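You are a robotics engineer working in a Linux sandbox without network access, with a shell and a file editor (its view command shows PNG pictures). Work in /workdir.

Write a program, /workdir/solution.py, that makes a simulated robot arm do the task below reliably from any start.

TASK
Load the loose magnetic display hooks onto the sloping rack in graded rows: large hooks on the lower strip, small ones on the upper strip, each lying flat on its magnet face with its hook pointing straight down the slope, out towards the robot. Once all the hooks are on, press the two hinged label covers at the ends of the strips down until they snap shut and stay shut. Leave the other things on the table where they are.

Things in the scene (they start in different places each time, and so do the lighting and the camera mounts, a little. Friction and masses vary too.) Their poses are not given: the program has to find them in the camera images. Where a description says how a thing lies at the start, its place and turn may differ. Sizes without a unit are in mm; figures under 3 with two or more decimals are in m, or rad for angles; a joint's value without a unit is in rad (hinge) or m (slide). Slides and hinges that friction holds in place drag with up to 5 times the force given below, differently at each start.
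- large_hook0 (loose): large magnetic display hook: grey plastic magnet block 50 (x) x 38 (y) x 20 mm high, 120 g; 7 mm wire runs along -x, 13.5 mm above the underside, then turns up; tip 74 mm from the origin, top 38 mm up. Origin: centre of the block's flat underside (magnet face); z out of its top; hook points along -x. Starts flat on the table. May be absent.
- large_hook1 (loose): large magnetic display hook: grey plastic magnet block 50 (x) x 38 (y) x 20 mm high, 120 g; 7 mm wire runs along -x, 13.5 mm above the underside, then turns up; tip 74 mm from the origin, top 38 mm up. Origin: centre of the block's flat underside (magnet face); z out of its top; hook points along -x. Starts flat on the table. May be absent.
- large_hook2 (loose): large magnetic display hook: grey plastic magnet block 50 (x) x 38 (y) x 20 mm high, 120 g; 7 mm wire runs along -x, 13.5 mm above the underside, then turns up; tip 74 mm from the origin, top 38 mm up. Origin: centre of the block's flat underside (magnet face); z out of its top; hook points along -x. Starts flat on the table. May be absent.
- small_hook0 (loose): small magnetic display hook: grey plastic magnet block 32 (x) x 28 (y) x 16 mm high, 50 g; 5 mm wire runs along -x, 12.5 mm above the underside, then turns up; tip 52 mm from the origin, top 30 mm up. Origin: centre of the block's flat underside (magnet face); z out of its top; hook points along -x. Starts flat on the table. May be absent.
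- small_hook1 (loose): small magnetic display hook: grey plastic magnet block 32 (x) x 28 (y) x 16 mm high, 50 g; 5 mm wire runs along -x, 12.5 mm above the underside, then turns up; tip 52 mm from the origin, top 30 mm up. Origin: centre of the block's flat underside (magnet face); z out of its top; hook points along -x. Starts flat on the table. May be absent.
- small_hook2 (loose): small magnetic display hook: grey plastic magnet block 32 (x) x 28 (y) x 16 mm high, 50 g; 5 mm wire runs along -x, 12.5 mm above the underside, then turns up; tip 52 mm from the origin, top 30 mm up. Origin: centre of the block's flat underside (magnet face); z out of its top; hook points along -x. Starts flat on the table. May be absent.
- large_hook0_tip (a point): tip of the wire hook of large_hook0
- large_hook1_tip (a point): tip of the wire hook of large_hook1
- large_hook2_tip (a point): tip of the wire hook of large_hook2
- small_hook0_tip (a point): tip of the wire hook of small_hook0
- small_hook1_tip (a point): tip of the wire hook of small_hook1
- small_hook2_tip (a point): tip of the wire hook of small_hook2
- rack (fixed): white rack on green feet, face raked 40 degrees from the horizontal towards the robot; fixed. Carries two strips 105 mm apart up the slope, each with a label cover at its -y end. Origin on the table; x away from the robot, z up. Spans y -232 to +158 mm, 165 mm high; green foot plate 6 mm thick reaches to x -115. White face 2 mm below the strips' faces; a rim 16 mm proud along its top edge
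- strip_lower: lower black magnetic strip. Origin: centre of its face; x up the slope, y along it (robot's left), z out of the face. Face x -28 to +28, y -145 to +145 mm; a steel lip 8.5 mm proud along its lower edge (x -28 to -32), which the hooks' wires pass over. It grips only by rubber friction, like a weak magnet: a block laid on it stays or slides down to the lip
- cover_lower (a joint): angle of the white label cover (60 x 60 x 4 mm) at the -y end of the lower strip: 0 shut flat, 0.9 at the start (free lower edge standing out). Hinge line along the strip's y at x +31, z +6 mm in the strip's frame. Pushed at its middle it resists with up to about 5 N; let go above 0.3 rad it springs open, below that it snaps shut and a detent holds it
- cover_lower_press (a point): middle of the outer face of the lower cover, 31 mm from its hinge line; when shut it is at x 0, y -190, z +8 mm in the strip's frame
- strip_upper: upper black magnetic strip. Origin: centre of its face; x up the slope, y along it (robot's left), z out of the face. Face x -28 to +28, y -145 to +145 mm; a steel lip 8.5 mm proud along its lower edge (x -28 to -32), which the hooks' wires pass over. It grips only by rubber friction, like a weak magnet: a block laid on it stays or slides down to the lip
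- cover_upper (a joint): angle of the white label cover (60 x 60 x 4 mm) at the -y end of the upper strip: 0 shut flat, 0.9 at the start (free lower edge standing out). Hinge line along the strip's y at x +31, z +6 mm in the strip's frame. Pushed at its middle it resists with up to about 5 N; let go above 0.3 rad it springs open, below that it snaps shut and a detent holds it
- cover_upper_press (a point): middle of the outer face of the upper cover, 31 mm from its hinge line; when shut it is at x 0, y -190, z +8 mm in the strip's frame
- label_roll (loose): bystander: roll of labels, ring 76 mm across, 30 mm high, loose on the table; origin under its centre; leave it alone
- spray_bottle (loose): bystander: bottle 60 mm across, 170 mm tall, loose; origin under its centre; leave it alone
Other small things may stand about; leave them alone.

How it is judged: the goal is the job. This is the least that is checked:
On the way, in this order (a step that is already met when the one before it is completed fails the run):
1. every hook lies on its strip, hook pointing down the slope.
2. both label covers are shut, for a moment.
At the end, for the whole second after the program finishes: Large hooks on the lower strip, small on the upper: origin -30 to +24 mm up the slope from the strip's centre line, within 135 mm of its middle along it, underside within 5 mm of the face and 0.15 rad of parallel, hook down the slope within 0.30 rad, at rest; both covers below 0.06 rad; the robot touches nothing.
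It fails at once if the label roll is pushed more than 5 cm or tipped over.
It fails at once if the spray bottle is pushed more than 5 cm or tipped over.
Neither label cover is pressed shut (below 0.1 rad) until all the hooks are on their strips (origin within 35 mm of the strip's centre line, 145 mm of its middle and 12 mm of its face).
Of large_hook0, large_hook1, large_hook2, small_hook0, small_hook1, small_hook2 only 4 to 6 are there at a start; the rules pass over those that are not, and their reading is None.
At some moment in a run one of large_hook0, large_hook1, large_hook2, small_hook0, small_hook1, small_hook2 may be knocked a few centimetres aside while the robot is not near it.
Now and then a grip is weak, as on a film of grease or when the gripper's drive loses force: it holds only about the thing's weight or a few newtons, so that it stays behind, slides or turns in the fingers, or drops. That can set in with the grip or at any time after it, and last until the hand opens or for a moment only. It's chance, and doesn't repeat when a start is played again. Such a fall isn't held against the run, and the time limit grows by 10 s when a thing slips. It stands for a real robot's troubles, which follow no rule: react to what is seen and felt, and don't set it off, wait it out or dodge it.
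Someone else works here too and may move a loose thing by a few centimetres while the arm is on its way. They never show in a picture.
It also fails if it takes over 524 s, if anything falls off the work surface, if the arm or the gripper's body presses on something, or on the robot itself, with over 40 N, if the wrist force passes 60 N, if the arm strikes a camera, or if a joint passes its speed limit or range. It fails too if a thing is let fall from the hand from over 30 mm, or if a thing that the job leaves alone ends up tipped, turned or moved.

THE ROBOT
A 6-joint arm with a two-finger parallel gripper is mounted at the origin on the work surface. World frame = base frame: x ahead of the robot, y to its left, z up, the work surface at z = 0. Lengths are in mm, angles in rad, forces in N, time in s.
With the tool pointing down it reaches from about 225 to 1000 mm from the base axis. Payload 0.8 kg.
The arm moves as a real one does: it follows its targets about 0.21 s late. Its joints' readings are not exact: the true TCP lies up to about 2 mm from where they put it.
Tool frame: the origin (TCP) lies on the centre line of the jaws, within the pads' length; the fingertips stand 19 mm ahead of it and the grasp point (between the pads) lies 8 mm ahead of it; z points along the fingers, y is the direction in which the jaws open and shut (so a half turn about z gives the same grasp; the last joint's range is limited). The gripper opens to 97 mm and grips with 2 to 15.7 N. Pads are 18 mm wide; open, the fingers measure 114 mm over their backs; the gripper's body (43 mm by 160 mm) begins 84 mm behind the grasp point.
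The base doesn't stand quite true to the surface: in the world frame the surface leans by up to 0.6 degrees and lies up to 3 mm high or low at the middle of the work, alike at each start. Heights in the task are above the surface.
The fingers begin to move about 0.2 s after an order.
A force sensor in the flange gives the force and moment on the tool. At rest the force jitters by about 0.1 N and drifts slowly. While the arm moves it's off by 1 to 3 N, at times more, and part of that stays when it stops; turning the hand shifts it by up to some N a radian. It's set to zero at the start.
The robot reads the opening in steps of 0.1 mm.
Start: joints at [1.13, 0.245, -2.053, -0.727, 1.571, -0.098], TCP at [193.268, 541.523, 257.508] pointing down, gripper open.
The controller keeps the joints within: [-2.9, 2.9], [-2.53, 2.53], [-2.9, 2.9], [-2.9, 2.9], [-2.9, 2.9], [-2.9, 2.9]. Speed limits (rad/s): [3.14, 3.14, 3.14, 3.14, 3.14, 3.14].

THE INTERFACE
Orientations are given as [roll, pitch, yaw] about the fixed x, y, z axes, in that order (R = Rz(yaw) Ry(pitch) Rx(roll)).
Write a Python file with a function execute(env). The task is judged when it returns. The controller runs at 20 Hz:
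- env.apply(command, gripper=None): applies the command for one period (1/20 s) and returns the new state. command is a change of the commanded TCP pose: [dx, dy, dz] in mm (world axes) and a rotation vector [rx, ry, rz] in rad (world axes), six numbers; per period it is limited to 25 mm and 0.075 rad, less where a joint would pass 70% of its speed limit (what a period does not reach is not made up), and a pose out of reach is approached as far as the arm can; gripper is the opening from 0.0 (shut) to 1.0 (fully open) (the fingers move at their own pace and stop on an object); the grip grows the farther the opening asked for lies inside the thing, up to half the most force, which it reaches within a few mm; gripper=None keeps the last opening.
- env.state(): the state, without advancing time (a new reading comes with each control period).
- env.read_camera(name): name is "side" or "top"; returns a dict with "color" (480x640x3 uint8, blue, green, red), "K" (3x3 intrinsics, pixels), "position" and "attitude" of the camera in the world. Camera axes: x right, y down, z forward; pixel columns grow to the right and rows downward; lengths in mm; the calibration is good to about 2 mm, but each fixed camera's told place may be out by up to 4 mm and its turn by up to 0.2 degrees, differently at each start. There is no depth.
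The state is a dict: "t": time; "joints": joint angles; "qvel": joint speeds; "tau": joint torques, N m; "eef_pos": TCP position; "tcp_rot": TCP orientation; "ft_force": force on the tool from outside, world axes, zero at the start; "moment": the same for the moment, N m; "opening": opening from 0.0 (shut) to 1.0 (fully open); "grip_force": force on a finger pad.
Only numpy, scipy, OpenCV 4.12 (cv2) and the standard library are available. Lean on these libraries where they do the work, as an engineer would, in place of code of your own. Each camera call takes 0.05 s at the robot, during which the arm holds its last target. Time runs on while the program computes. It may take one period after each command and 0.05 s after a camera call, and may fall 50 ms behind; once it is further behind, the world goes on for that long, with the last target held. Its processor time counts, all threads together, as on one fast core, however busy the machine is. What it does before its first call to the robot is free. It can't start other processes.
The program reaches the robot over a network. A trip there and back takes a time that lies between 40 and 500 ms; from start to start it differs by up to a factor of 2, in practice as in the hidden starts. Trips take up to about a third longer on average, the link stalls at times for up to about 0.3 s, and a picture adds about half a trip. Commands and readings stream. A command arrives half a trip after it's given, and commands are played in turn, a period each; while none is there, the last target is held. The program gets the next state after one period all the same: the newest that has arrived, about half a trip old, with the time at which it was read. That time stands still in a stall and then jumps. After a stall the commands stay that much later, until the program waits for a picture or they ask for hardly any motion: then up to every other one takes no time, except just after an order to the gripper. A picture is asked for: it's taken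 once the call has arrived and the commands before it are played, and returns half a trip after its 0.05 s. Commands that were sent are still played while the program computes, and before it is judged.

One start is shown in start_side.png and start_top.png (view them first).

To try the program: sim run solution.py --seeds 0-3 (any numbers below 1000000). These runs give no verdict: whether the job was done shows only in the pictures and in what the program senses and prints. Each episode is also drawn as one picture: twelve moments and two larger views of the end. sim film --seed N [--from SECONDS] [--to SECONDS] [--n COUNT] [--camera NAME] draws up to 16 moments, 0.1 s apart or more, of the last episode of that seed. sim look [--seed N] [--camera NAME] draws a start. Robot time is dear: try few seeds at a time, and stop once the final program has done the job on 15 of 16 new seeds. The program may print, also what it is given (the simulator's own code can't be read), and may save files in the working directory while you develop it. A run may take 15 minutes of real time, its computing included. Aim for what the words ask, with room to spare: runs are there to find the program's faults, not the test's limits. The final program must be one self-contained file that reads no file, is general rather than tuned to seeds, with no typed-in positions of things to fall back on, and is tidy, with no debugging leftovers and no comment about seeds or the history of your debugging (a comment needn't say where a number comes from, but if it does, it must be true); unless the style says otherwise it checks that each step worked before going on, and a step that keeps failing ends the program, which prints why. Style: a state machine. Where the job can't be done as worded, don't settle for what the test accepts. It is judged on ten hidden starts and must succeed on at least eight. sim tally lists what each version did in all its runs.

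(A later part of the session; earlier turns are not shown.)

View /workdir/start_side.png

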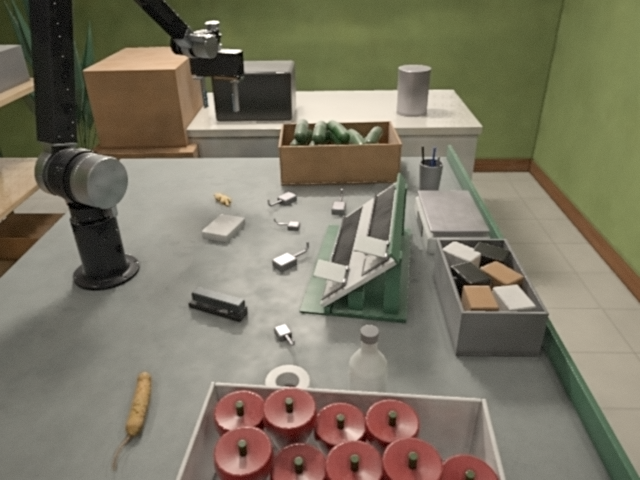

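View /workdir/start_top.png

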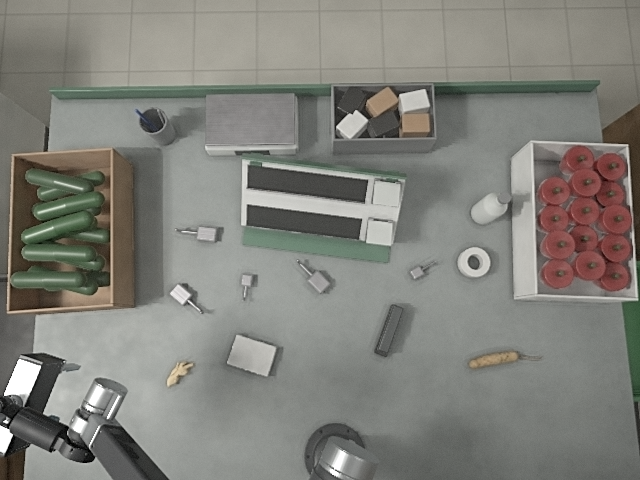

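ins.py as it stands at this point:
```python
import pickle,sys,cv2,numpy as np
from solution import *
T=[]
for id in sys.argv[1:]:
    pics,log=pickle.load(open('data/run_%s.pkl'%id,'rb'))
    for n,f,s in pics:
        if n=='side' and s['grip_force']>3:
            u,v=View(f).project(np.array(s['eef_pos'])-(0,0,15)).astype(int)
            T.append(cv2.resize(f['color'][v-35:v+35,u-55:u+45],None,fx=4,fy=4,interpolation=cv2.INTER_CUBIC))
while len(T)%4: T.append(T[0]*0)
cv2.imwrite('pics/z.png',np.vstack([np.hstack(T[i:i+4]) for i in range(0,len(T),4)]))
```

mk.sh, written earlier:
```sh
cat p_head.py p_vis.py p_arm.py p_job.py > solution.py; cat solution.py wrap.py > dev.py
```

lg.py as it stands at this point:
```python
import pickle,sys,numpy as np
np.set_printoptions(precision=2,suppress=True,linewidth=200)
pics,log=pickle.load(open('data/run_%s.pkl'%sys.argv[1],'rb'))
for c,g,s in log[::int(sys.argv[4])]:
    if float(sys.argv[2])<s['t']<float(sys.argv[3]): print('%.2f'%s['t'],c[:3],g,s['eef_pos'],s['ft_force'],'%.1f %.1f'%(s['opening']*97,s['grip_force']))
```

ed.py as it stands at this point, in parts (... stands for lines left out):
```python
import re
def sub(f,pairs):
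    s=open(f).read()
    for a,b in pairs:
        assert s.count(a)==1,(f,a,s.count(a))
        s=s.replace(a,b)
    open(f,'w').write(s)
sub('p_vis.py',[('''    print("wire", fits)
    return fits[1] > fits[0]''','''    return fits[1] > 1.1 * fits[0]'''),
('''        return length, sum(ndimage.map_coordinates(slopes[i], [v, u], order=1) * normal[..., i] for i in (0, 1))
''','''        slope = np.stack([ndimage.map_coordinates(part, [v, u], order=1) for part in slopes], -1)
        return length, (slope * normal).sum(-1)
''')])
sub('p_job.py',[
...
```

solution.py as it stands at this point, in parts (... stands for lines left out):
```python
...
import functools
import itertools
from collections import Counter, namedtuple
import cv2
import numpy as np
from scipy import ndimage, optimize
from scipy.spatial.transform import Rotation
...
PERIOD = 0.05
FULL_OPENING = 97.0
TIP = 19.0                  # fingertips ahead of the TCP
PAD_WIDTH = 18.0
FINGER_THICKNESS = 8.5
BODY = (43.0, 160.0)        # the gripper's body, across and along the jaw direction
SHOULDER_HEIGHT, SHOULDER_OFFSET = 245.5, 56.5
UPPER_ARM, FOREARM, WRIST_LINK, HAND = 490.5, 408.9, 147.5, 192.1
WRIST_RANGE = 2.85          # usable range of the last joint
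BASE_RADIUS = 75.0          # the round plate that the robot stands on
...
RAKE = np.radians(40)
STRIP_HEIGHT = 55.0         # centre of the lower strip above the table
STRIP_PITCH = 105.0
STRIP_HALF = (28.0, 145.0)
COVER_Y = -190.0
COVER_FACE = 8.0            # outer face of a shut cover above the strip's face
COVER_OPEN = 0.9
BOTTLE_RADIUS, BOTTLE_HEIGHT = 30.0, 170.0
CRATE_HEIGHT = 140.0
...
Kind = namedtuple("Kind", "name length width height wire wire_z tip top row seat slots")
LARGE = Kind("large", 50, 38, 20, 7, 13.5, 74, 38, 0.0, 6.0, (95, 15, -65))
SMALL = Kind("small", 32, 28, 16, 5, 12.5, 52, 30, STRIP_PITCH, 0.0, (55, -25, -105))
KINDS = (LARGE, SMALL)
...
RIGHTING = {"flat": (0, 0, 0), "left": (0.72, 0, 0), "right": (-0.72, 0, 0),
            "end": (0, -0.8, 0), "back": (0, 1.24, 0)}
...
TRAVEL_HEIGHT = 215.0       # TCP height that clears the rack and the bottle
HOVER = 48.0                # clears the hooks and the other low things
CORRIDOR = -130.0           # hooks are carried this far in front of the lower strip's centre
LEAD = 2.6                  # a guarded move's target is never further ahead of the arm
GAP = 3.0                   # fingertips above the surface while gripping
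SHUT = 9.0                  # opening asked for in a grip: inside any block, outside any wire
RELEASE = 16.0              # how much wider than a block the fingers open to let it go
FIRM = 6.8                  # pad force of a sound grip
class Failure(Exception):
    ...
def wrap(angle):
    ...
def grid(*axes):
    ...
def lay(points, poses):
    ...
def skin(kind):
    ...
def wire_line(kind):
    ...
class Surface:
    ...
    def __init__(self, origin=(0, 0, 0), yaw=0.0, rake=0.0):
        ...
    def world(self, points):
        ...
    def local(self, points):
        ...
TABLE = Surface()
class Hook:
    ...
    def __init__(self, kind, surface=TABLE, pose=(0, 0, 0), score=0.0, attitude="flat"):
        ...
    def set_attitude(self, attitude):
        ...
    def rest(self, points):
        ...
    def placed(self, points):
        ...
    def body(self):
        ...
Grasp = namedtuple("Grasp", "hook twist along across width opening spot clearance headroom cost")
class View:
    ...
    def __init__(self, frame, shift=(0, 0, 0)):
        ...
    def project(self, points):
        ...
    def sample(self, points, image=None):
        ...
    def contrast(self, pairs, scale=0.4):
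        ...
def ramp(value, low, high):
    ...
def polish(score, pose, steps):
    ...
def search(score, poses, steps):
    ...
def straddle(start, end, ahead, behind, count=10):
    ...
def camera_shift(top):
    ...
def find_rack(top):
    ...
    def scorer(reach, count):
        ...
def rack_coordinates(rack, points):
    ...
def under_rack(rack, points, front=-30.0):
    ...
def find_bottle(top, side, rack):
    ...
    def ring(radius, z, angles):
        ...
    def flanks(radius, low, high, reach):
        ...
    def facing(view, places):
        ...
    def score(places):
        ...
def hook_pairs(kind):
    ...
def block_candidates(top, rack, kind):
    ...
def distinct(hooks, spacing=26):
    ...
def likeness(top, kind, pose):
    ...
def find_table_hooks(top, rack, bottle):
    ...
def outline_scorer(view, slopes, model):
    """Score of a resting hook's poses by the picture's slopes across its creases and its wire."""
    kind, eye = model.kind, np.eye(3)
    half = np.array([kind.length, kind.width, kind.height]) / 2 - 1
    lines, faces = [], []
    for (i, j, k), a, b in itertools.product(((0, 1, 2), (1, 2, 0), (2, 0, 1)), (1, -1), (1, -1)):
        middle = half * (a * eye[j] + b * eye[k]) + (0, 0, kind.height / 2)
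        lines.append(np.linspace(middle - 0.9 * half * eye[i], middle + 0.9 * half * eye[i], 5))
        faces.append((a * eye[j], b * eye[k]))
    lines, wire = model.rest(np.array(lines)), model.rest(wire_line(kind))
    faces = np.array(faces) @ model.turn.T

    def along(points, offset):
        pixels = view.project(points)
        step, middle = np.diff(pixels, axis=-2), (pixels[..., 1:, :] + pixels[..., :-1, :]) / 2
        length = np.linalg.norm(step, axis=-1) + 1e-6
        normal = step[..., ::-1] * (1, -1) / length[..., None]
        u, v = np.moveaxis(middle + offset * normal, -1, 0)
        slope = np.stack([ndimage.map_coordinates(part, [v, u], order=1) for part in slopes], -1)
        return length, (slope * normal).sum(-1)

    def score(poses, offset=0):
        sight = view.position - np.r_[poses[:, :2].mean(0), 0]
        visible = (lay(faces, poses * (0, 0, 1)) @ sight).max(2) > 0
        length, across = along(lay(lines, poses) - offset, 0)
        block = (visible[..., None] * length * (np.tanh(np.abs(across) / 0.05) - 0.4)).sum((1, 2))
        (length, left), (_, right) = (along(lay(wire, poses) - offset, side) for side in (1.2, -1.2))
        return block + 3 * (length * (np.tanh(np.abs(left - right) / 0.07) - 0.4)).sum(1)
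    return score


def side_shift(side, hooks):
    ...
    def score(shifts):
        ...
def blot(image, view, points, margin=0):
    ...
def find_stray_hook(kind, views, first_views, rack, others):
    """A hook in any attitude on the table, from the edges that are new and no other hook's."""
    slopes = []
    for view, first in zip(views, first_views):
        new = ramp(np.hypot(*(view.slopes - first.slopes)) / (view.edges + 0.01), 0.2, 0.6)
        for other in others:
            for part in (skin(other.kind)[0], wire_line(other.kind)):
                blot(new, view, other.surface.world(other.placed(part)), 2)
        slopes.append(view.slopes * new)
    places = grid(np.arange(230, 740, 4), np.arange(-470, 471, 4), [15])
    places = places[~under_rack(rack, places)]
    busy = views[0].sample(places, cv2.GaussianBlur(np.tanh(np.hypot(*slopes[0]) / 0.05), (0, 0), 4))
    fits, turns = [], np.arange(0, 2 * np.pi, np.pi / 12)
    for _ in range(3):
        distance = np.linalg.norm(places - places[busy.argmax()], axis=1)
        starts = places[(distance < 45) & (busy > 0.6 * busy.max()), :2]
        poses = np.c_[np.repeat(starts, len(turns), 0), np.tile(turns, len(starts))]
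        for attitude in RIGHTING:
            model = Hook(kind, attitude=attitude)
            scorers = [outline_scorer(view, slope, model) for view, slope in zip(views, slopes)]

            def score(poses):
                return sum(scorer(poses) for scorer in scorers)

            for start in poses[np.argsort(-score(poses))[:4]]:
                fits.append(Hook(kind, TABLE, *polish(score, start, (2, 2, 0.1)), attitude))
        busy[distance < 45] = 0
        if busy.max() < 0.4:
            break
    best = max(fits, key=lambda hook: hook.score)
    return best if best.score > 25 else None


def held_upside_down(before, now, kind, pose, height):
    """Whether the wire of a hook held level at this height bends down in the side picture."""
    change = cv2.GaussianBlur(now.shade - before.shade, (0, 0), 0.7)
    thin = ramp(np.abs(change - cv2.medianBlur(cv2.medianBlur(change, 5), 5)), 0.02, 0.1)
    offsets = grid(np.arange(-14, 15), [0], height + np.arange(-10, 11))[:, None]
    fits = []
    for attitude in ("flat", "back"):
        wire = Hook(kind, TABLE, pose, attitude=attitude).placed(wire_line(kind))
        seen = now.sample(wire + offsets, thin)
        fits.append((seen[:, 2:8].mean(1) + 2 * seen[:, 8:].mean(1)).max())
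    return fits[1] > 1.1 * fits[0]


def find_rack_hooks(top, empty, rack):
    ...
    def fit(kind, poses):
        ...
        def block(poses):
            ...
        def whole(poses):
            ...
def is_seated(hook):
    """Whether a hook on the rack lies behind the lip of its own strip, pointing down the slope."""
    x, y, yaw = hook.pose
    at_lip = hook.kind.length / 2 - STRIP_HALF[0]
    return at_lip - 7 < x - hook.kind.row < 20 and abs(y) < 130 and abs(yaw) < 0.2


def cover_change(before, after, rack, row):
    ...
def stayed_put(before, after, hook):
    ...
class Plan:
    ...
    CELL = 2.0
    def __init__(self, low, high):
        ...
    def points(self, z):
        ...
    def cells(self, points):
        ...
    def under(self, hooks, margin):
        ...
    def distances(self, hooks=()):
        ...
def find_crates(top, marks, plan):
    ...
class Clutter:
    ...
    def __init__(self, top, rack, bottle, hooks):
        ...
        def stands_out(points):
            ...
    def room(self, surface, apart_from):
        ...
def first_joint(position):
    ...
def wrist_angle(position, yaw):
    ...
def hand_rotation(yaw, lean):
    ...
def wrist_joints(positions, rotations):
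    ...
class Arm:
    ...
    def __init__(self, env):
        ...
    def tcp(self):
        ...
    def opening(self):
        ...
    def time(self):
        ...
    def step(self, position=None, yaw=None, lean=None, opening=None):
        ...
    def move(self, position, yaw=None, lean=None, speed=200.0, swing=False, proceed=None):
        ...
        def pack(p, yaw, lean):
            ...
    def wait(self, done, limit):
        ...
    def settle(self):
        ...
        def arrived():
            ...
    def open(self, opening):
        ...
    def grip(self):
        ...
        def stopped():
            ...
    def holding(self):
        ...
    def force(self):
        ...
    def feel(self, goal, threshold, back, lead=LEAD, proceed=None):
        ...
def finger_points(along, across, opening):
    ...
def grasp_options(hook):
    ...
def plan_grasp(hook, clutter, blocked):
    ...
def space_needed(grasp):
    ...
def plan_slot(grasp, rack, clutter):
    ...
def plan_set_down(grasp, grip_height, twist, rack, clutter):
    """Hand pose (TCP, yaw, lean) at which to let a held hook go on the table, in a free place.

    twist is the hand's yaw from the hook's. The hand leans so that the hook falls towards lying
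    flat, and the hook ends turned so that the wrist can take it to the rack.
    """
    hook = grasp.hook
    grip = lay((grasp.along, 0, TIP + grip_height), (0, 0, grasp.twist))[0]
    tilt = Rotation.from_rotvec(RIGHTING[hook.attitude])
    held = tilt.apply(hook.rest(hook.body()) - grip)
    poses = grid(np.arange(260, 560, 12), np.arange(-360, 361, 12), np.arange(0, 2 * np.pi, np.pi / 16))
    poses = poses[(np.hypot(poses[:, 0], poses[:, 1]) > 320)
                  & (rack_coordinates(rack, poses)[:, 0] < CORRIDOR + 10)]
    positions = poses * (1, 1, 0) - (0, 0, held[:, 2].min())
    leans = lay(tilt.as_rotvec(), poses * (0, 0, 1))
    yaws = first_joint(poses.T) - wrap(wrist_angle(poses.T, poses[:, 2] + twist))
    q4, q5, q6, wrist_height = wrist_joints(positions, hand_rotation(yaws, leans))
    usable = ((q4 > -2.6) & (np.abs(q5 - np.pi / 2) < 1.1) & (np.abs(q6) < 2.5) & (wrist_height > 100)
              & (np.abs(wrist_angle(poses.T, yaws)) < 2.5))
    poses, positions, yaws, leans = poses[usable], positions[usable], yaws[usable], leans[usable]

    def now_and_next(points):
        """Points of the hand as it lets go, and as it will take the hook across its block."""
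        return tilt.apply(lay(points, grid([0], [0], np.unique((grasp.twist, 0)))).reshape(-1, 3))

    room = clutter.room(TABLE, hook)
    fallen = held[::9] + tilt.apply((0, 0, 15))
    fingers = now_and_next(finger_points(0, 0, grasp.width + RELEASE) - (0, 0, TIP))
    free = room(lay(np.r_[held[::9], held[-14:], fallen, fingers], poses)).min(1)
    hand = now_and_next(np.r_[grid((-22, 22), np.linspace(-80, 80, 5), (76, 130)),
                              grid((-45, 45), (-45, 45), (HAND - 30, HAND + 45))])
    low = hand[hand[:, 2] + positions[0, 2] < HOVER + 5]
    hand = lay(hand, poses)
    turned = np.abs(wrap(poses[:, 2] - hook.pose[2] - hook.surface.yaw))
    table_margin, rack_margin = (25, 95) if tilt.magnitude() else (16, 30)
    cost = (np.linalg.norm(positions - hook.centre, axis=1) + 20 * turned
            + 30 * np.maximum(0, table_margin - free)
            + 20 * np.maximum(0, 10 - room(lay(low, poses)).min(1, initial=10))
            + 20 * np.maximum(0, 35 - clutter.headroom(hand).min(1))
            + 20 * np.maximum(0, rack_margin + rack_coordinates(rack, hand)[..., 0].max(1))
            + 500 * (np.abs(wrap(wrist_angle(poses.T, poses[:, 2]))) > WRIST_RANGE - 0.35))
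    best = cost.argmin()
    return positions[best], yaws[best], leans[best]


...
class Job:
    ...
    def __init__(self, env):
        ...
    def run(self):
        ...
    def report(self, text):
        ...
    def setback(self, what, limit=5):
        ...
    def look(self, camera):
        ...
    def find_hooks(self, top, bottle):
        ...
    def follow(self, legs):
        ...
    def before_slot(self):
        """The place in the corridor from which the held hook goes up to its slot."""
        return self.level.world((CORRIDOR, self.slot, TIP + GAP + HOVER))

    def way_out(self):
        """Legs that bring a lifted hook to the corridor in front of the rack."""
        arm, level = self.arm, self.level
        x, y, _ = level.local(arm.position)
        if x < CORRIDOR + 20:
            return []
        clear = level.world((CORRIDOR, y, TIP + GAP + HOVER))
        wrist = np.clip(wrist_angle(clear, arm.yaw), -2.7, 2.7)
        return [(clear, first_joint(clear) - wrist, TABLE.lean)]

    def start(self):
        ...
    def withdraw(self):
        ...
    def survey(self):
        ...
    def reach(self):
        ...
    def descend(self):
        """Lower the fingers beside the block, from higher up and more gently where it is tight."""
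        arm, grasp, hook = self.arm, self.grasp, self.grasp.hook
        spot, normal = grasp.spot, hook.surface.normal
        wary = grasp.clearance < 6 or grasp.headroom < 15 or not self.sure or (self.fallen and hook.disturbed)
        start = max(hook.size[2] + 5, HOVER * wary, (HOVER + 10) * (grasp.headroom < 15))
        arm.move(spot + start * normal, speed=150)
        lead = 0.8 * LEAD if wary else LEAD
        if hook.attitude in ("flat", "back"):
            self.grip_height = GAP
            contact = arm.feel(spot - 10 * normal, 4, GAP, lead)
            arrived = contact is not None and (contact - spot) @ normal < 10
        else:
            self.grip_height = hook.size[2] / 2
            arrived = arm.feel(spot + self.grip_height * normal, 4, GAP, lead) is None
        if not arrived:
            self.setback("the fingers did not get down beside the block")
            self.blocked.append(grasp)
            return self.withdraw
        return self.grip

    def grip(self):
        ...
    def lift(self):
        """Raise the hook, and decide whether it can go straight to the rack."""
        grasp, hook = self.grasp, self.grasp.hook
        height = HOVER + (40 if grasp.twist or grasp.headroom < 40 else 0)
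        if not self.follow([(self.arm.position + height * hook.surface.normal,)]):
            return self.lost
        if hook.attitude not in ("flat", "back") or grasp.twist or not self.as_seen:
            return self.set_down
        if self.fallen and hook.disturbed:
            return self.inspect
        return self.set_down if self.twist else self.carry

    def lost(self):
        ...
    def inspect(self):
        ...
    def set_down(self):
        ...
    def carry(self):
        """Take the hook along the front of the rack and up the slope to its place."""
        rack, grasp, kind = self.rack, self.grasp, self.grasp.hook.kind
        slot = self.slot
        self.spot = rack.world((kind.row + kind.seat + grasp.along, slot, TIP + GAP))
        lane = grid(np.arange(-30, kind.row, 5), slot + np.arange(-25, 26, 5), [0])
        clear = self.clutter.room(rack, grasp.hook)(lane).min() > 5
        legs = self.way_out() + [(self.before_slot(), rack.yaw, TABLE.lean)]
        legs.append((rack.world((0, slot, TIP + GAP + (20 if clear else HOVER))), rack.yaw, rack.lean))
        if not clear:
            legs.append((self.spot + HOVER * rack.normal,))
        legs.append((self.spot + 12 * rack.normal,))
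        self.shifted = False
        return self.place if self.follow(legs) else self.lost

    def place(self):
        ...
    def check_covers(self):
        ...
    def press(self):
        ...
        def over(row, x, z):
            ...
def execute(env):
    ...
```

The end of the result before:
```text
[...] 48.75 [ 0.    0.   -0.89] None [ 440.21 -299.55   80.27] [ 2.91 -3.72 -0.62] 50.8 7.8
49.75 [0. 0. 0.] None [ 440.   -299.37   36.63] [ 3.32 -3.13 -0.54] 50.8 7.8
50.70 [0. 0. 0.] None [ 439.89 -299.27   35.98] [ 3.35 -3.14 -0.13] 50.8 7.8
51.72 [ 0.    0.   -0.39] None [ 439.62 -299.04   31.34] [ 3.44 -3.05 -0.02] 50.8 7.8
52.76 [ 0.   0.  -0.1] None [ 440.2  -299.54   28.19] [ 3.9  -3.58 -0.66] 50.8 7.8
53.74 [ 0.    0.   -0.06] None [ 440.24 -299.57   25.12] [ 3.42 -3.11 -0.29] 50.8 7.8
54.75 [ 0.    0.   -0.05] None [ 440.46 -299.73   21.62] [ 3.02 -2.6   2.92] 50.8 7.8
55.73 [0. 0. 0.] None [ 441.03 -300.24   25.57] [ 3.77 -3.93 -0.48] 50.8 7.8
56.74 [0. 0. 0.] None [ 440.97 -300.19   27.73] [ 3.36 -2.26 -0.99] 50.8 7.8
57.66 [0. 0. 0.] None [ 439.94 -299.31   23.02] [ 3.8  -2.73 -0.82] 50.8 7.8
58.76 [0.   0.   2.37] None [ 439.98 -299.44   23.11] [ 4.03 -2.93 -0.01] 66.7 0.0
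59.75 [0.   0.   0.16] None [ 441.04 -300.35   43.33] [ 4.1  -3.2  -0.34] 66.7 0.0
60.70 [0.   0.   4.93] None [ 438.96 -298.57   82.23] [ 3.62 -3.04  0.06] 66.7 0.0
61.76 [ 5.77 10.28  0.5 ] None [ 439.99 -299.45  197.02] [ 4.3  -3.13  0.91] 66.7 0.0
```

```bash
cd /workdir && cat > mis.py <<'E'

class Mis(Job):
    plan=[(105,0.75),(0,-1.7)]
    def carry(self):
        if self.grasp.hook.surface is self.rack or not self.plan: return super().carry()
        row,yaw=self.plan.pop(0); rack=self.rack
        self.spot=rack.world((row+2,self.slot,TIP+GAP)); self.shifted=True
        self.follow(self.way_out()+[(self.before_slot(),rack.yaw,TABLE.lean),(rack.world((0,self.slot,75)),rack.yaw,rack.lean),(self.spot+48*rack.normal,rack.yaw+yaw),(self.spot+12*rack.normal,)])
        return self.place
def execute(env):
    J=Mis(env); s=J.start()
    try:
        while s:
            if s==J.survey:
                s=s(); print([(h.kind.name,h.pose.round(2).tolist(),round(h.score)) for h in J.clutter.hooks if h.surface is J.rack], J.grasp[1:])
                if not J.plan and J.grasp.hook.surface is TABLE: break
            else: s=s()
    except Failure as e: print('Stopped',e)
E
cat solution.py mis.py wrap.py > t.py; sim run t.py --seeds 101,103
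```

```text
seed 101: ran (370.87 s, 30.02 s of it while the program computed)
  peaks (forces smoothed over 0.04 s; joint_speed as a share of its limit): {'wrist_N': 38.27, 'joint_speed': 0.57}; upsets: ['large_hook0 knocked at 32.5 s']
  printed:
    [  1.2 s] found 3 large and 1 small hooks
    [  1.2 s] hooks in place: 0, to do: 4
    [] (0.0, 0, 0.0, np.float64(28.0), np.float64(56.0), array([ 405.91378719, -234.9326611 ,   19.        ]), np.float64(60.03332407921454), np.float64(178.4040358287895), np.float64(0.246187288943285))
    [ 39.6 s] a small hook had to be set down again
    [ 44.4 s] hooks in place: 0, to do: 4
    [] (0.0, 0, 0.0, np.float64(28.0), np.float64(56.0), array([ 404.15593324, -238.54647399,   19.        ]), np.float64(47.41307836451879), np.float64(210.23796041628637), np.float64(0.24619110793745663))
    [ 79.3 s] laid a small hook on its strip
    [ 83.4 s] hooks in place: 0, to do: 4
    [('small', [96.86, 54.07, 0.73], 1038)] (0.0, 0, 0.0, np.float64(28.0), np.float64(56.0), array([632.14678816, 110.0769572 , 131.81687682]), np.float64(20.0), np.float64(316.0), np.float64(0.25608269956671487))
    [131.7 s] a small hook had to be set down again
    [136.8 s] hooks in place: 0, to do: 4
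    [] (0.0, 0, 0.0, np.float64(28.0), np.float64(56.0), array([369.39045065, 173.32871517,  19.        ]), np.float64(16.1245154965971), np.float64(285.1596044323249), np.float64(0.2761322054863577))
    [169.5 s] the fingers did not close on the block
    [174.6 s] hooks in place: 0, to do: 4
    [] (0.0, 0, 2.5, np.float64(28.0), np.float64(51.0), array([361.01550698, 161.6218222 ,  19.        ]), np.float64(17.204650534085253), np.float64(284.787640181241), np.float64(0.29905839428363085))
    [201.2 s] the fingers did not close on the block
    [208.6 s] hooks in place: 0, to do: 4
    [] (0.0, 0, 0.0, np.float64(28.0), np.float64(56.0), array([354.27558425, 152.57209113,  19.        ]), np.float64(34.058772731852805), np.float64(276.0), np.float64(0.24636540696494744))
    [247.8 s] a small hook had to be set down again
    [251.9 s] hooks in place: 0, to do: 4
    [] (0.0, 0, -2.5, np.float64(28.0), np.float64(51.0), array([357.90671066, 150.76592915,  19.        ]), np.float64(38.0), np.float64(278.0), np.float64(0.277122557983487))
    [301.5 s] laid a small hook on its strip
    [307.6 s] hooks in place: 0, to do: 4
    [('small', [-12.38, 54.76, -1.55], 968)] (0.0, 0, 0.0, np.float64(28.0), np.float64(56.0), array([548.46939712, 111.23611816,  61.59886469]), np.float64(124.0), np.float64(366.0), np.float64(0.24618718229889883))
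    [360.7 s] a small hook had to be set down again
    [365.8 s] hooks in place: 0, to do: 4
    [] (0.0, 0, 0.0, np.float64(28.0), np.float64(56.0), array([439.58837783, 108.03419113,  19.        ]), np.float64(56.0), np.float64(372.0), np.float64(0.24618751990442175))
    /workdir/data/run_291490.pkl
seed 103: ran (151.03 s, 17.37 s of it while the program computed)
  peaks (forces smoothed over 0.04 s; joint_speed as a share of its limit): {'wrist_N': 34.55, 'joint_speed': 0.58}; upsets: ['small_hook1 knocked at 25.0 s']
  printed:
    [  0.8 s] found 3 large and 2 small hooks
    [  0.8 s] hooks in place: 0, to do: 5
    [] (0.0, 0, 0.0, np.float64(28.0), np.float64(56.0), array([407.4409603 , 102.59232244,  19.        ]), np.float64(50.0), np.float64(316.0), np.float64(0.24618905692375045))
    [ 40.4 s] laid a small hook on its strip
    [ 44.4 s] hooks in place: 0, to do: 5
    [('small', [94.57, 54.59, 0.58], 875)] (0.0, 0, 0.0, np.float64(28.0), np.float64(56.0), array([585.8429613 , 119.8898068 , 130.34013853]), np.float64(26.0), np.float64(302.0), np.float64(0.24796928888355882))
    [ 83.0 s] laid a small hook on its strip
    [ 87.1 s] hooks in place: 0, to do: 4
    [] (0.0, 0, 0.0, np.float64(28.0), np.float64(56.0), array([502.88962818, 375.20122925,  19.        ]), np.float64(88.56635930193812), np.float64(42.0), np.float64(0.246187182329619))
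    [134.6 s] laid a small hook on its strip
    [140.9 s] hooks in place: 0, to do: 5
    [] (0.0, 0, -17.0, np.float64(28.0), np.float64(90.0), array([425.02130629, 124.76379541,  19.        ]), np.float64(10.0), np.float64(310.0), np.float64(0.679391462713846))
    /workdir/data/run_296602.pkl
seed 101 drawn, picture: /workdir/pics/film_86_101.png
seed 103 drawn, picture: /workdir/pics/film_86_103.png
2 run
```

```bash
cd /workdir && cat > sv2.py <<'E'
import pickle,sys,cv2,numpy as np
from solution import View
pics,log=pickle.load(open('data/run_%s.pkl'%sys.argv[1],'rb')); c=np.array(eval(sys.argv[2]),float); lo,hi=map(float,sys.argv[3:5]); R=int(sys.argv[5]); rows={'top':[],'side':[]}
for i,(n,f,s) in enumerate(pics):
    if n=='top' and lo<s['t']<hi:
        for n,f,s in pics[i:i+2]:
            u,v=View(f).project(c).astype(int); a=cv2.resize(f['color'][v-R:v+R,u-R:u+R],(420,420),interpolation=2)
            cv2.putText(a,'%.0f'%s['t'],(5,25),0,.8,(0,255,255),2); rows[n].append(a)
cv2.imwrite(sys.argv[6],np.vstack([np.hstack(r) for r in rows.values()]))
E
python3 sv2.py 291490 360,160,0 130 260 40 pics/z.png; python3 sv2.py 296602 520,120,30 40 150 90 pics/z2.png; python3 lg.py 291490 100 172 20
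```

View /workdir/pics/z.png

View /workdir/pics/z2.png

```text
100.30 [ 0.14 -0.   -0.17] None [615.25 110.4  152.98] [ 2.12 -0.11  0.75] 55.9 0.0
101.23 [ 0.19 -0.   -0.23] None [617.11 110.61 150.68] [2.33 0.32 0.73] 55.9 0.0
102.22 [ 0.06 -0.   -0.07] None [619.01 110.36 148.48] [2.26 0.88 1.25] 55.9 0.0
103.29 [ 0.28 -0.   -0.33] None [621.02 110.59 146.06] [1.99 0.51 1.41] 55.9 0.0
104.28 [ 0.12 -0.   -0.14] None [623.05 110.45 143.65] [2.59 0.21 1.17] 55.9 0.0
105.28 [ 0.05 -0.   -0.06] None [624.7  110.5  141.68] [2.37 0.17 1.09] 55.9 0.0
106.29 [ 0.08 -0.   -0.1 ] None [626.73 110.79 139.2 ] [1.58 0.76 0.51] 55.9 0.0
107.29 [0. 0. 0.] None [627.53 110.29 138.29] [-8.87 -1.89 12.1 ] 55.9 7.8
108.27 [0. 0. 0.] None [623.87 109.9  142.91] [2.87 0.62 0.56] 55.9 0.0
109.27 [0. 0. 0.] None [625.45 110.07 140.41] [2.12 0.55 0.12] 55.9 0.0
110.26 [0. 0. 0.] None [626.33 110.43 141.71] [ 0.81 -0.39  2.98] 28.0 7.8
111.20 [-1.97  0.01 -1.36] None [626.33 110.43 141.71] [ 0.86 -0.36  2.98] 28.0 7.8
112.21 [-3.25  0.02 -2.24] None [564.72 110.5  155.27] [ 4.91 -0.27 -0.13] 28.0 7.8
113.22 [0.   0.01 0.  ] None [441.02 111.44  71.18] [1.19 0.12 0.18] 28.0 7.8
114.26 [0. 0. 0.] None [440.1  112.45  70.7 ] [ 4.23 -0.3  -0.13] 28.0 7.8
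116.19 [-3.3   1.46  0.35] None [438.94 113.76  70.84] [ 4.23 -0.86  0.31] 28.0 7.8
117.18 [0. 0. 0.] None [386.57 137.3   76.46] [ 6.24 -4.55 -0.92] 28.0 7.8
118.22 [0. 0. 0.] None [369.05 147.67  81.52] [ 4.89 -5.24 -0.63] 28.0 7.8
119.15 [0. 0. 0.] None [364.84 146.88  80.41] [ 4.49 -2.49 -2.12] 28.0 7.8
120.17 [ 0.    0.   -6.01] None [368.16 144.4   78.4 ] [ 4.02 -2.62 -2.04] 28.0 7.8
121.17 [0. 0. 0.] None [368.1  144.41  35.12] [ 3.87 -2.13 -1.67] 28.0 7.8
122.20 [ 0.  0. -0.] None [368.17 144.39  34.39] [ 3.97 -2.01 -1.69] 28.0 7.8
123.17 [ 0.    0.   -0.39] None [368.15 144.4   30.24] [ 3.7  -2.75 -1.93] 28.0 7.8
124.18 [ 0.    0.   -0.12] None [368.24 144.38  26.58] [ 3.8  -2.2  -1.53] 28.0 7.8
125.21 [ 0.    0.   -0.19] None [368.21 144.38  22.84] [ 4.06 -2.48 -1.54] 28.0 7.8
126.21 [0. 0. 0.] None [368.31 144.47  25.14] [ 3.95 -2.72 -1.96] 28.0 7.8
127.20 [0. 0. 0.] None [369.59 144.08  26.11] [ 3.92 -2.83 -1.56] 28.0 7.8
128.21 [0. 0. 0.] None [367.77 144.45  23.51] [ 3.63 -2.03 -1.75] 28.0 7.8
129.19 [ 0.4  -2.01  0.7 ] None [367.78 144.47  23.52] [ 3.52 -2.42 -0.89] 43.9 0.0
130.21 [ 0.09 -0.45  0.16] None [373.31 117.71  32.76] [ 3.68 -2.14 -2.07] 43.9 0.0
131.21 [0.  0.  4.4] None [383.15  89.02  50.12] [ 3.89 -2.71 -0.59] 43.9 0.0
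132.15 [0.   0.   8.63] None [381.82  90.78 124.  ] [ 3.53 -5.8  -0.47] 43.9 0.0
133.21 [0.56 6.89 0.65] None [378.08  93.44 213.58] [ 4.65 -6.15  1.23] 43.9 0.0
134.21 [-5.24 11.76  1.04] None [385.16 202.93 228.49] [ 4.64 -3.57  1.05] 43.9 0.0
135.18 [-5.03  4.39  0.47] None [308.18 419.12 248.05] [ 2.87 -1.88  0.49] 43.9 0.0
136.20 [0. 0. 0.] None [201.55 534.89 257.5 ] [-0.44 -0.23 -0.07] 43.9 0.0
142.30 [ 7.05 -6.5  -0.84] None [193.25 541.52 257.49] [-0.55  0.25  0.62] 43.9 0.0
143.35 [  1.95 -13.2   -1.44] None [281.61 448.84 245.33] [-1.64  0.08  0.91] 55.9 0.0
144.33 [ 0.    0.   -9.42] None [370.38 187.25 216.98] [-0.5   0.77  0.75] 55.9 0.0
145.30 [0. 0. 0.] None [370.27 174.14 117.65] [-0.82  0.56 -0.5 ] 55.9 0.0
146.98 [ 0.    0.   -5.39] None [369.56 173.76 107.26] [-0.74  0.3   0.73] 55.9 0.0
148.03 [0. 0. 0.] None [369.59 173.76  68.31] [-0.88  0.2   1.04] 55.9 0.0
149.03 [ 0.    0.   -0.01] None [369.56 173.75  67.69] [-1.43  0.02  0.43] 55.9 0.0
150.03 [ 0.    0.   -0.33] None [369.17 173.63  63.8 ] [-0.74  1.14  0.72] 55.9 0.0
151.02 [ 0.    0.   -0.03] None [369.33 173.68  61.24] [-0.54  0.44  0.78] 55.9 0.0
151.97 [ 0.    0.   -0.02] None [369.45 173.72  58.72] [-0.97  0.11  0.06] 55.9 0.0
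153.03 [ 0.    0.   -0.17] None [369.49 173.73  55.07] [-0.43  0.37  0.3 ] 55.9 0.0
153.99 [ 0.    0.   -0.09] None [369.52 173.74  52.34] [-0.6   0.14 -0.05] 55.9 0.0
155.03 [ 0.    0.   -0.41] None [369.44 173.72  48.81] [-0.76  0.8   0.12] 55.9 0.0
156.02 [ 0.    0.   -0.11] None [369.36 173.69  45.95] [-1.    0.75  0.52] 55.9 0.0
157.03 [ 0.    0.   -0.11] None [369.24 173.66  43.2 ] [-0.95  0.44 -0.02] 55.9 0.0
158.03 [ 0.    0.   -0.19] None [369.77 173.82  40.26] [-0.59  0.26  0.48] 55.9 0.0
159.03 [ 0.    0.   -0.31] None [369.52 173.74  37.28] [-0.39  0.38  0.7 ] 55.9 0.0
160.03 [ 0.    0.   -0.45] None [369.78 173.82  34.3 ] [-0.56  0.48  0.61] 55.9 0.0
161.01 [ 0.    0.   -0.08] None [369.55 173.75  31.26] [-0.84  1.01  0.78] 55.9 0.0
161.98 [ 0.    0.   -0.03] None [369.66 173.79  28.39] [-0.96  1.32  0.29] 55.9 0.0
163.02 [ 0.    0.   -0.15] None [369.39 173.7   25.01] [-0.93  0.26  0.51] 55.9 0.0
164.02 [ 0.    0.   -0.16] None [369.67 173.79  22.18] [-0.62  0.39  0.62] 55.9 0.0
165.00 [ 0.    0.   -0.04] None [369.78 173.82  18.97] [-1.21  0.51  0.08] 55.9 0.0
165.99 [0. 0. 0.] None [369.66 173.74  17.37] [-17.8   -2.89  25.07] 55.8 12.6
167.00 [0. 0. 0.] None [370.43 174.    23.56] [-0.1   0.38  0.1 ] 55.9 0.0
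168.03 [0. 0. 0.] None [369.93 173.84  20.53] [-0.81  0.56  0.79] 55.9 0.0
169.01 [0. 0. 0.] None [369.28 173.64  20.43] [-0.78  0.36  0.86] 9.2 5.3
170.02 [0. 0. 0.] None [369.28 173.64  20.42] [-0.86  0.03  1.02] 9.1 5.3
171.02 [ 0.    0.   10.34] None [369.26 173.63  20.41] [-0.58  0.05  0.56] 55.9 0.0
```

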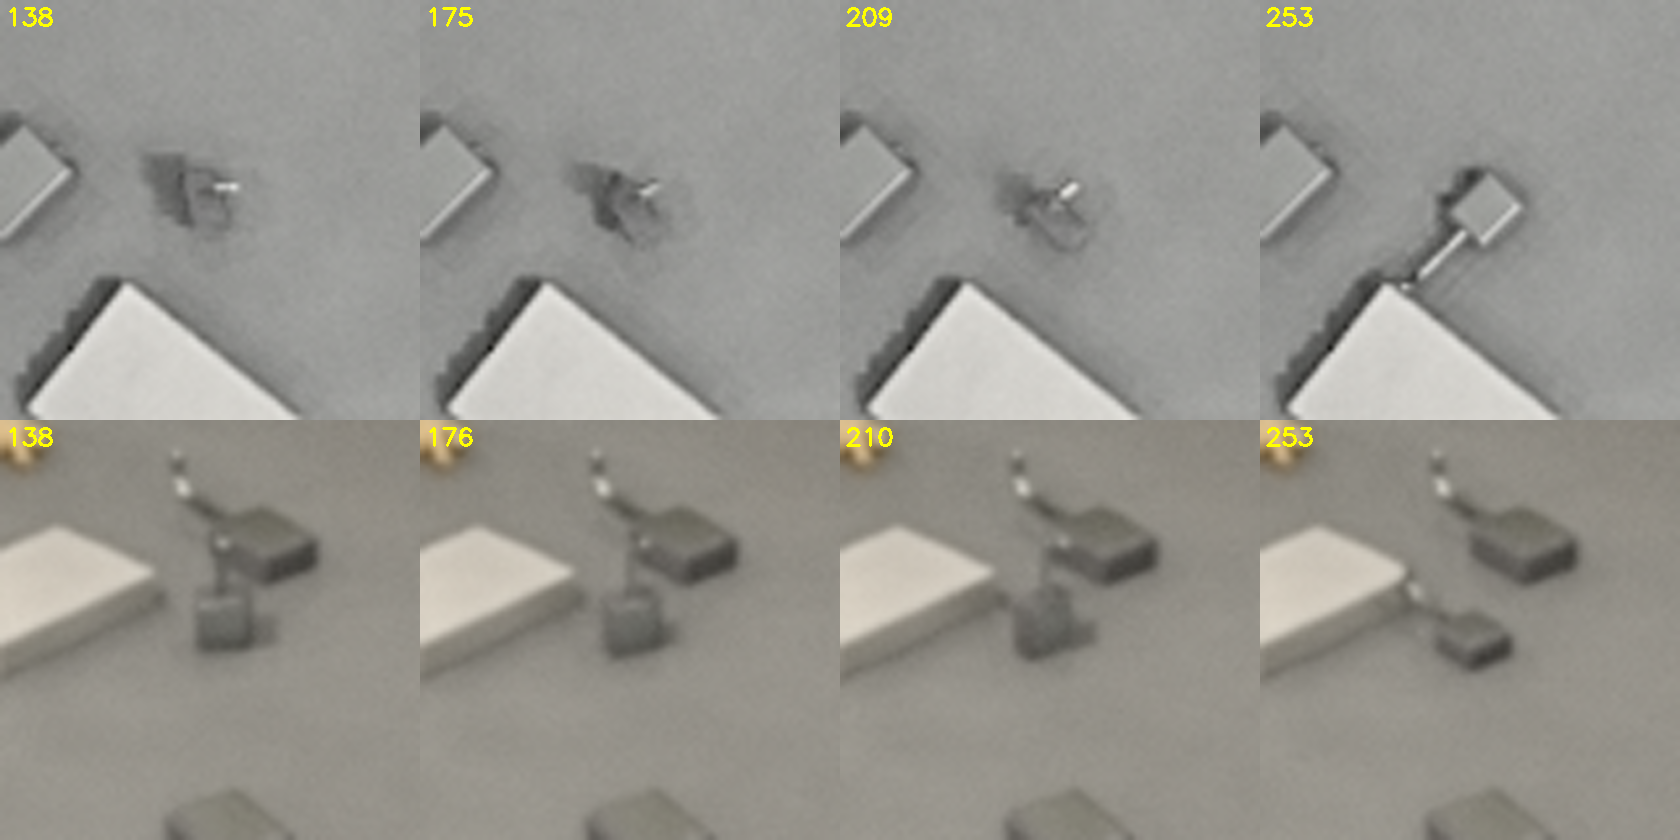

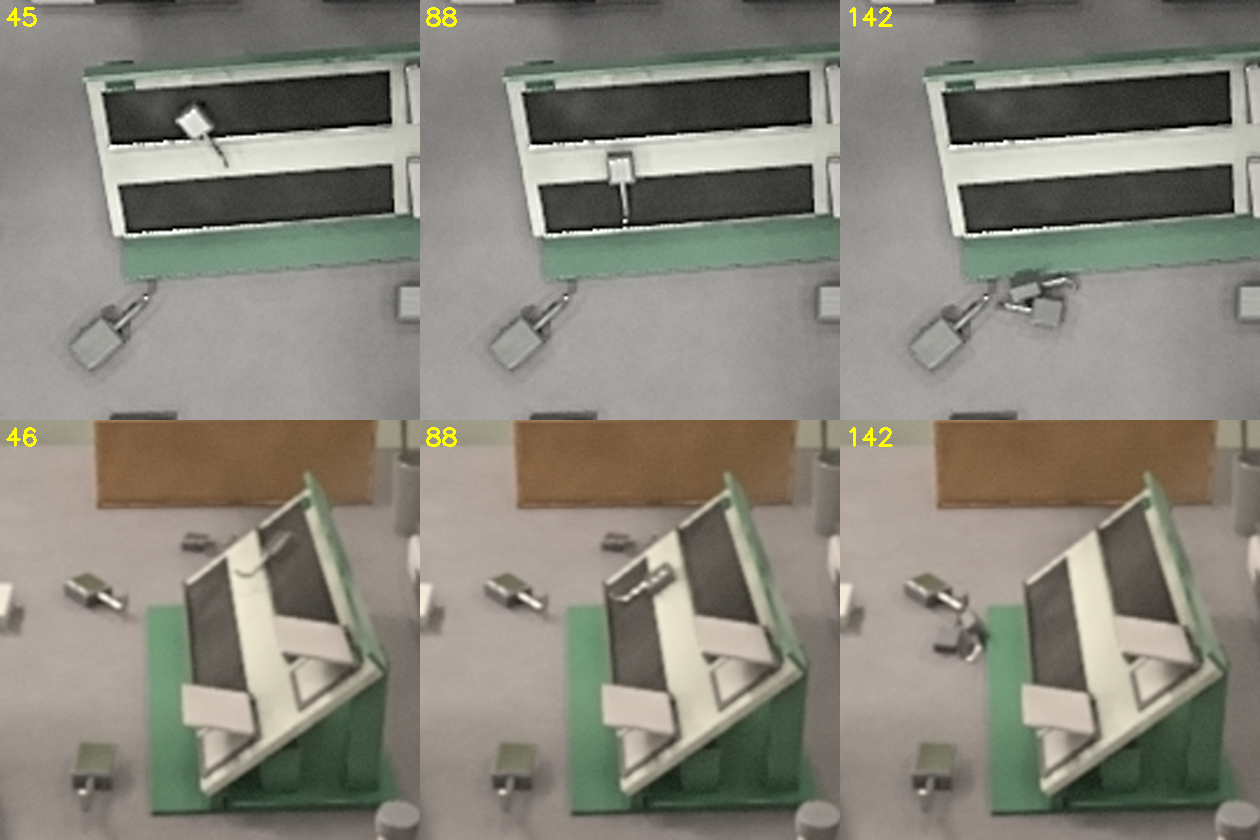

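```bash
cd /workdir && cat > lr.py <<'E'
import pickle,sys,numpy as np
from solution import *
np.set_printoptions(precision=1,suppress=True,linewidth=200)
pics,log=pickle.load(open('data/run_%s.pkl'%sys.argv[1],'rb')); t=pics[0][1]; rack=find_rack(View(t,camera_shift(View(t))))
for c,g,s in log[::int(sys.argv[4])]:
    if float(sys.argv[2])<s['t']<float(sys.argv[3]): print('%.2f'%s['t'],rack.local(s['eef_pos'])-(0,0,19),s['ft_force']@rack.axes,'%.1f %.1f'%(s['opening']*97,s['grip_force']))
E
python3 lr.py 296602 63 85 10; python3 ins.py 291490 296602; sim film --seed 103 --from 66 --to 84 --n 16 --camera side
```

View /workdir/pics/z.png

```text
63.23 [95.2 55.1 15.7] [-0.5 -0.9  1. ] 55.9 0.0
63.71 [95.2 55.1 14. ] [-0.9 -0.9  1.3] 55.9 0.0
64.22 [95.2 55.1 12.2] [-0.9 -0.8  0.9] 55.9 0.0
64.70 [95.2 54.8 10.6] [-0.7 -1.   1. ] 55.9 0.0
65.20 [95.2 54.9  9.2] [-0.4 -0.5  1. ] 55.9 0.0
65.74 [95.2 54.9  7.9] [-0.4 -1.2  5.1] 55.9 2.0
66.19 [95.2 54.9  7.8] [-2.2 -3.  17.3] 55.9 8.1
66.74 [95.5 54.8 12.5] [-1.  -0.6  0.5] 55.9 0.0
67.22 [95.3 54.7 13.8] [-0.4 -0.8  0.3] 55.9 0.0
67.74 [95.  54.8 12.4] [-1.  -0.8  0.3] 55.9 0.0
68.22 [95.  54.8 10.7] [-0.6 -0.8  1.4] 55.9 0.0
68.75 [95.2 54.8 10.8] [-0.9 -1.   1.5] 55.9 0.0
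69.23 [96.  54.5 11. ] [-0.  -1.   2.5] 28.1 7.7
69.74 [96.  54.5 11. ] [ 0.4 -1.3  2.6] 28.1 7.7
70.23 [96.  54.5 11.8] [ 1.  -0.4 -0.6] 28.1 7.7
70.74 [94.9 55.2 56.3] [-0.3 -1.1  0.3] 28.1 7.7
71.17 [50.8 54.5 61.9] [-1.1 -0.   0.5] 28.1 7.7
71.71 [-61.   54.5  73.1] [-1.   0.1 -1.8] 28.1 7.7
72.24 [-89.   54.9  76.4] [-1.1 -0.5  0. ] 28.1 7.7
72.68 [-89.4  55.2  76.5] [-1.7 -1.7  0.3] 28.1 7.7
73.22 [-89.4  55.4  76.5] [-1.8 -2.4  0.4] 28.1 7.7
74.36 [-89.4  55.4  76.5] [-1.7 -1.8  0.6] 28.1 7.7
74.85 [-77.9  56.   74.6] [-2.6 -1.7  0.3] 28.1 7.7
75.33 [-20.   56.   38.8] [-2.  -1.8  0.8] 28.1 7.7
75.85 [18.8 57.  20.9] [-2.6 -2.1  1.3] 28.1 7.7
76.32 [88.6 59.5 16.8] [-3.2 -1.   4.3] 27.6 7.8
76.83 [105.   55.5  15.2] [-2.4 -1.6  0.1] 27.5 7.8
77.33 [105.6  55.3  15.4] [-2.4 -1.5  0.7] 27.5 7.8
77.85 [107.1  55.4  15.2] [-2.3 -1.1  1.2] 27.5 7.8
78.32 [106.2  55.5  13.3] [-2.2 -1.5  0.4] 27.5 7.8
78.85 [105.6  55.5  11.5] [-1.8 -2.1  1. ] 27.5 7.8
79.33 [105.6  55.5   9.6] [-2.  -2.1  0.7] 27.5 7.8
79.81 [106.2  55.1   8.1] [-1.3 -2.1  5.4] 27.6 7.9
80.34 [107.1  55.2   6.8] [ 0.  -2.8  9.4] 27.6 7.9
80.80 [105.6  55.   12.5] [-1.8 -1.8  0.4] 27.6 7.8
81.30 [105.7  54.9  13.8] [-1.9 -1.8  0.1] 27.6 7.8
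81.84 [105.3  55.   10.4] [-1.7 -2.  -0.1] 27.6 7.8
82.33 [105.6  55.1   9.4] [-2.3 -2.1  0.3] 27.6 7.8
82.82 [105.8  55.1   9.4] [-1.8 -2.2  0.8] 42.3 0.0
83.27 [105.8  55.1   9.4] [-1.7 -2.3  0.6] 44.0 0.0
83.84 [105.7  55.8  24.7] [-1.5 -1.   1.1] 44.0 0.0
84.32 [110.6  55.4  53.7] [-2.4 -2.4  0.4] 44.0 0.0
84.83 [129.2  61.7  80.2] [-2.1 -3.1 -0.3] 44.0 0.0
picture: /workdir/pics/part_21_103.png
```

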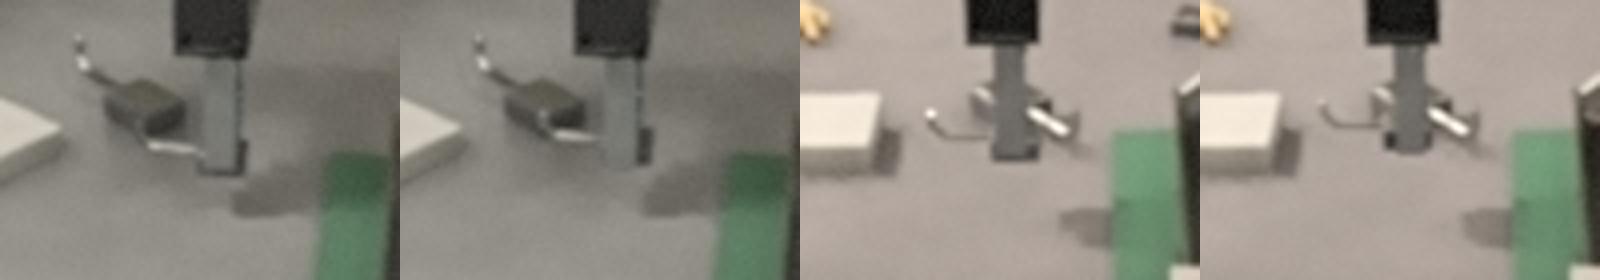

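```bash
cd /workdir && cat > ed4.py <<'E'
exec(open('ed.py').read().split("sub('p_vis.py'")[0])
sub('p_vis.py',[
('''        sight = view.position - np.r_[poses[:, :2].mean(0), 0]
''','''        sight = surface.local(view.position) - np.r_[poses[:, :2].mean(0), 0]
'''),
('''    kind, eye = model.kind, np.eye(3)
''','''    kind, surface, eye = model.kind, model.surface, np.eye(3)
'''),
('''    def along(points, offset):
        pixels = view.project(points)
''','''    def along(points, offset):
        pixels = view.project(surface.world(points))
'''),
])
s=open('p_vis.py').read()
a=s.index("    places = grid(np.arange(230, 740, 4)"); b=s.index("def held_upside_down")
s=s[:a]+'''    activity = cv2.GaussianBlur(np.tanh(np.hypot(*slopes[0]) / 0.05), (0, 0), 4)
    on_table = grid(np.arange(230, 740, 4), np.arange(-470, 471, 4), [15])
    on_rack = grid(np.arange(-STRIP_HALF[0], STRIP_PITCH + STRIP_HALF[0], 4),
                   np.arange(-STRIP_HALF[1], STRIP_HALF[1], 4), [15])
    fits, turns = [], np.arange(0, 2 * np.pi, np.pi / 12)
    for surface, places, tries in ((TABLE, on_table[~under_rack(rack, on_table)], 3), (rack, on_rack, 1)):
        busy = views[0].sample(surface.world(places), activity)
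        for _ in range(tries):
            if busy.max() < 0.2:
                break
            distance = np.linalg.norm(places - places[busy.argmax()], axis=1)
            starts = places[(distance < 45) & (busy > 0.6 * busy.max()), :2]
            poses = np.c_[np.repeat(starts, len(turns), 0), np.tile(turns, len(starts))]
            for attitude in RIGHTING:
                model = Hook(kind, surface, attitude=attitude)
                scorers = [outline_scorer(view, slope, model) for view, slope in zip(views, slopes)]

                def score(poses):
                    return sum(scorer(poses) for scorer in scorers)

                for start in poses[np.argsort(-score(poses))[:4]]:
                    pose, value = polish(score, start, (2, 2, 0.1))
                    fits.append(Hook(kind, surface, np.r_[pose[:2], wrap(pose[2])], value, attitude))
            busy[(distance < 45) | (busy < 0.4)] = 0
    return max((hook for hook in fits if hook.score > 25), key=lambda hook: hook.score, default=None)


'''+s[b:]
s=s.replace('"""A hook in any attitude on the table, from','"""A hook in any attitude on the table or the rack, from')
s=s.replace('''    return at_lip - 7 < x - hook.kind.row < 20 and abs(y) < 130 and abs(yaw) < 0.2''','''    return (hook.attitude == "flat" and at_lip - 7 < x - hook.kind.row < 20
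            and abs(y) < 130 and abs(yaw) < 0.2)''')
open('p_vis.py','w').write(s)
sub('p_job.py',[
('''    fallen = held[::9] + tilt.apply((0, 0, 15))
''','''    pivot = held[held[:, 2].argmin()]
    fall = Rotation.from_rotvec(np.sign(RIGHTING[hook.attitude]) * (np.pi / 2 - tilt.magnitude()))
    sweep = np.r_[held[::9], held[-14:]]
    sweep = np.r_[sweep, fall.apply(sweep - pivot) + pivot]
'''),
('np.r_[held[::9], held[-14:], fallen, fingers]','np.r_[sweep, fingers]'),
('''            self.grip_height = GAP
            contact = arm.feel(spot - 10 * normal, 4, GAP, lead)
            arrived = contact is not None and (contact - spot) @ normal < 10
''','''            contact = arm.feel(spot - 10 * normal, 4, GAP, lead)
            height = np.inf if contact is None else (contact - spot) @ normal
            self.grip_height, arrived = GAP, height < 11
            if arrived and height > 4:
                # A finger stands on a lip or the rack's foot, so the hook will hang lower.
                self.grip_height = height + 1
                arm.move(arm.position - (GAP - 1) * normal)
'''),
('''        return self.level.world((CORRIDOR, self.slot, TIP + GAP + HOVER))''','''        return self.level.world((CORRIDOR, self.slot, TIP + self.grip_height + HOVER))'''),
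('clear = level.world((CORRIDOR, y, TIP + GAP + HOVER))','clear = level.world((CORRIDOR, y, TIP + self.grip_height + HOVER))'),
('''        slot = self.slot
        self.spot = rack.world((kind.row + kind.seat + grasp.along, slot, TIP + GAP))''','''        slot, height = self.slot, TIP + self.grip_height
        self.spot = rack.world((kind.row + kind.seat + grasp.along, slot, height))'''),
('(0, slot, TIP + GAP + (20 if clear else HOVER))','(0, slot, height + (20 if clear else HOVER))'),
('''        if self.fallen and hook.disturbed:
            return self.inspect''','''        if self.fallen and hook.disturbed and (hook.surface is TABLE or hook.attitude == "back"):
            return self.inspect'''),
])
E
python3 ed4.py; sh mk.sh; awk 'length>110{print FNR": "length}' solution.py
cat > st.py <<'E'
from solution import *
import solution,pickle,sys,time
for id in sys.argv[1:]:
    pics,log=pickle.load(open('data/run_%s.pkl'%id,'rb'))
    class E:
        i=0
        def state(s): return pics[0][2]
        def read_camera(s,n): return pics[0 if n=='top' else 1][1]
    J=Job(E()); J.start()
    for i,(n,f,s) in enumerate(pics):
        if n=='top' and i>3:
            top=View(f,J.shifts['top']); J.side=View(pics[i+1][1],J.shifts['side']); t0=time.process_time()
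            hooks=J.find_hooks(top,find_bottle(top,J.side,J.rack)); dt=time.process_time()-t0
            d=lambda h:h and (h.kind.name[0],'T' if h.surface is TABLE else 'R',h.attitude,h.pose.round(1).tolist(),round(float(h.score)))
            print(id,round(s['t']),'%.1fs'%dt,[d(h) for h in hooks if h.disturbed and 3<h.score<350],'| ghosts',[d(find_stray_hook(k,(top,J.side),J.first,J.rack,hooks)) for k in KINDS])
E
for i in 296602 291490 306729 281554; do OMP_NUM_THREADS=1 python3 st.py $i > st_$i.txt & done; wait; cat st_*.txt
```

```text
[  0.4 s] found 3 large and 1 small hooks
281554 39 4.2s [('l', 'T', 'left', [457.9, 260.9, -2.8], 89)] | ghosts [None, None]
281554 90 6.0s [('l', 'T', 'left', [458.0, 260.4, -2.8], 119)] | ghosts [None, None]
281554 153 10.3s [('l', 'T', 'left', [458.1, 261.0, -2.8], 119), ('s', 'T', 'end', [396.1, -260.5, 0.9], 89)] | ghosts [None, None]
281554 198 5.5s [('s', 'T', 'end', [396.6, -266.0, 0.9], 84)] | ghosts [None, None]
281554 251 6.1s [('s', 'T', 'end', [395.8, -262.4, 1.0], 89)] | ghosts [None, None]
281554 295 1.9s [] | ghosts [None, None]
281554 345 2.0s [] | ghosts [None, None]
[  0.5 s] found 3 large and 1 small hooks
291490 45 1.6s [] | ghosts [None, None]
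291490 84 1.8s [] | ghosts [None, None]
291490 138 3.3s [('s', 'T', 'flat', [369.4, 173.3, 1.2], 33)] | ghosts [None, None]
291490 175 3.6s [('s', 'T', 'end', [358.9, 162.9, -2.1], 29)] | ghosts [None, None]
291490 209 3.5s [('s', 'T', 'end', [354.3, 152.6, -0.7], 29)] | ghosts [None, None]
291490 253 1.7s [] | ghosts [None, None]
291490 308 1.7s [] | ghosts [None, None]
291490 366 1.7s [] | ghosts [None, None]
[  0.4 s] found 3 large and 2 small hooks
296602 45 1.6s [] | ghosts [None, None]
296602 88 4.1s [('s', 'R', 'flat', [46.2, 57.0, 0.0], 126)] | ghosts [None, None]
296602 142 9.9s [('s', 'T', 'left', [434.3, 142.0, 2.2], 95), ('s', 'T', 'flat', [411.4, 114.5, 2.2], 36)] | ghosts [None, None]
[  0.5 s] found 3 large and 3 small hooks
306729 41 1.6s [] | ghosts [None, None]
306729 93 1.8s [] | ghosts [None, None]
306729 152 1.9s [] | ghosts [None, None]
306729 207 2.0s [] | ghosts [None, None]
```

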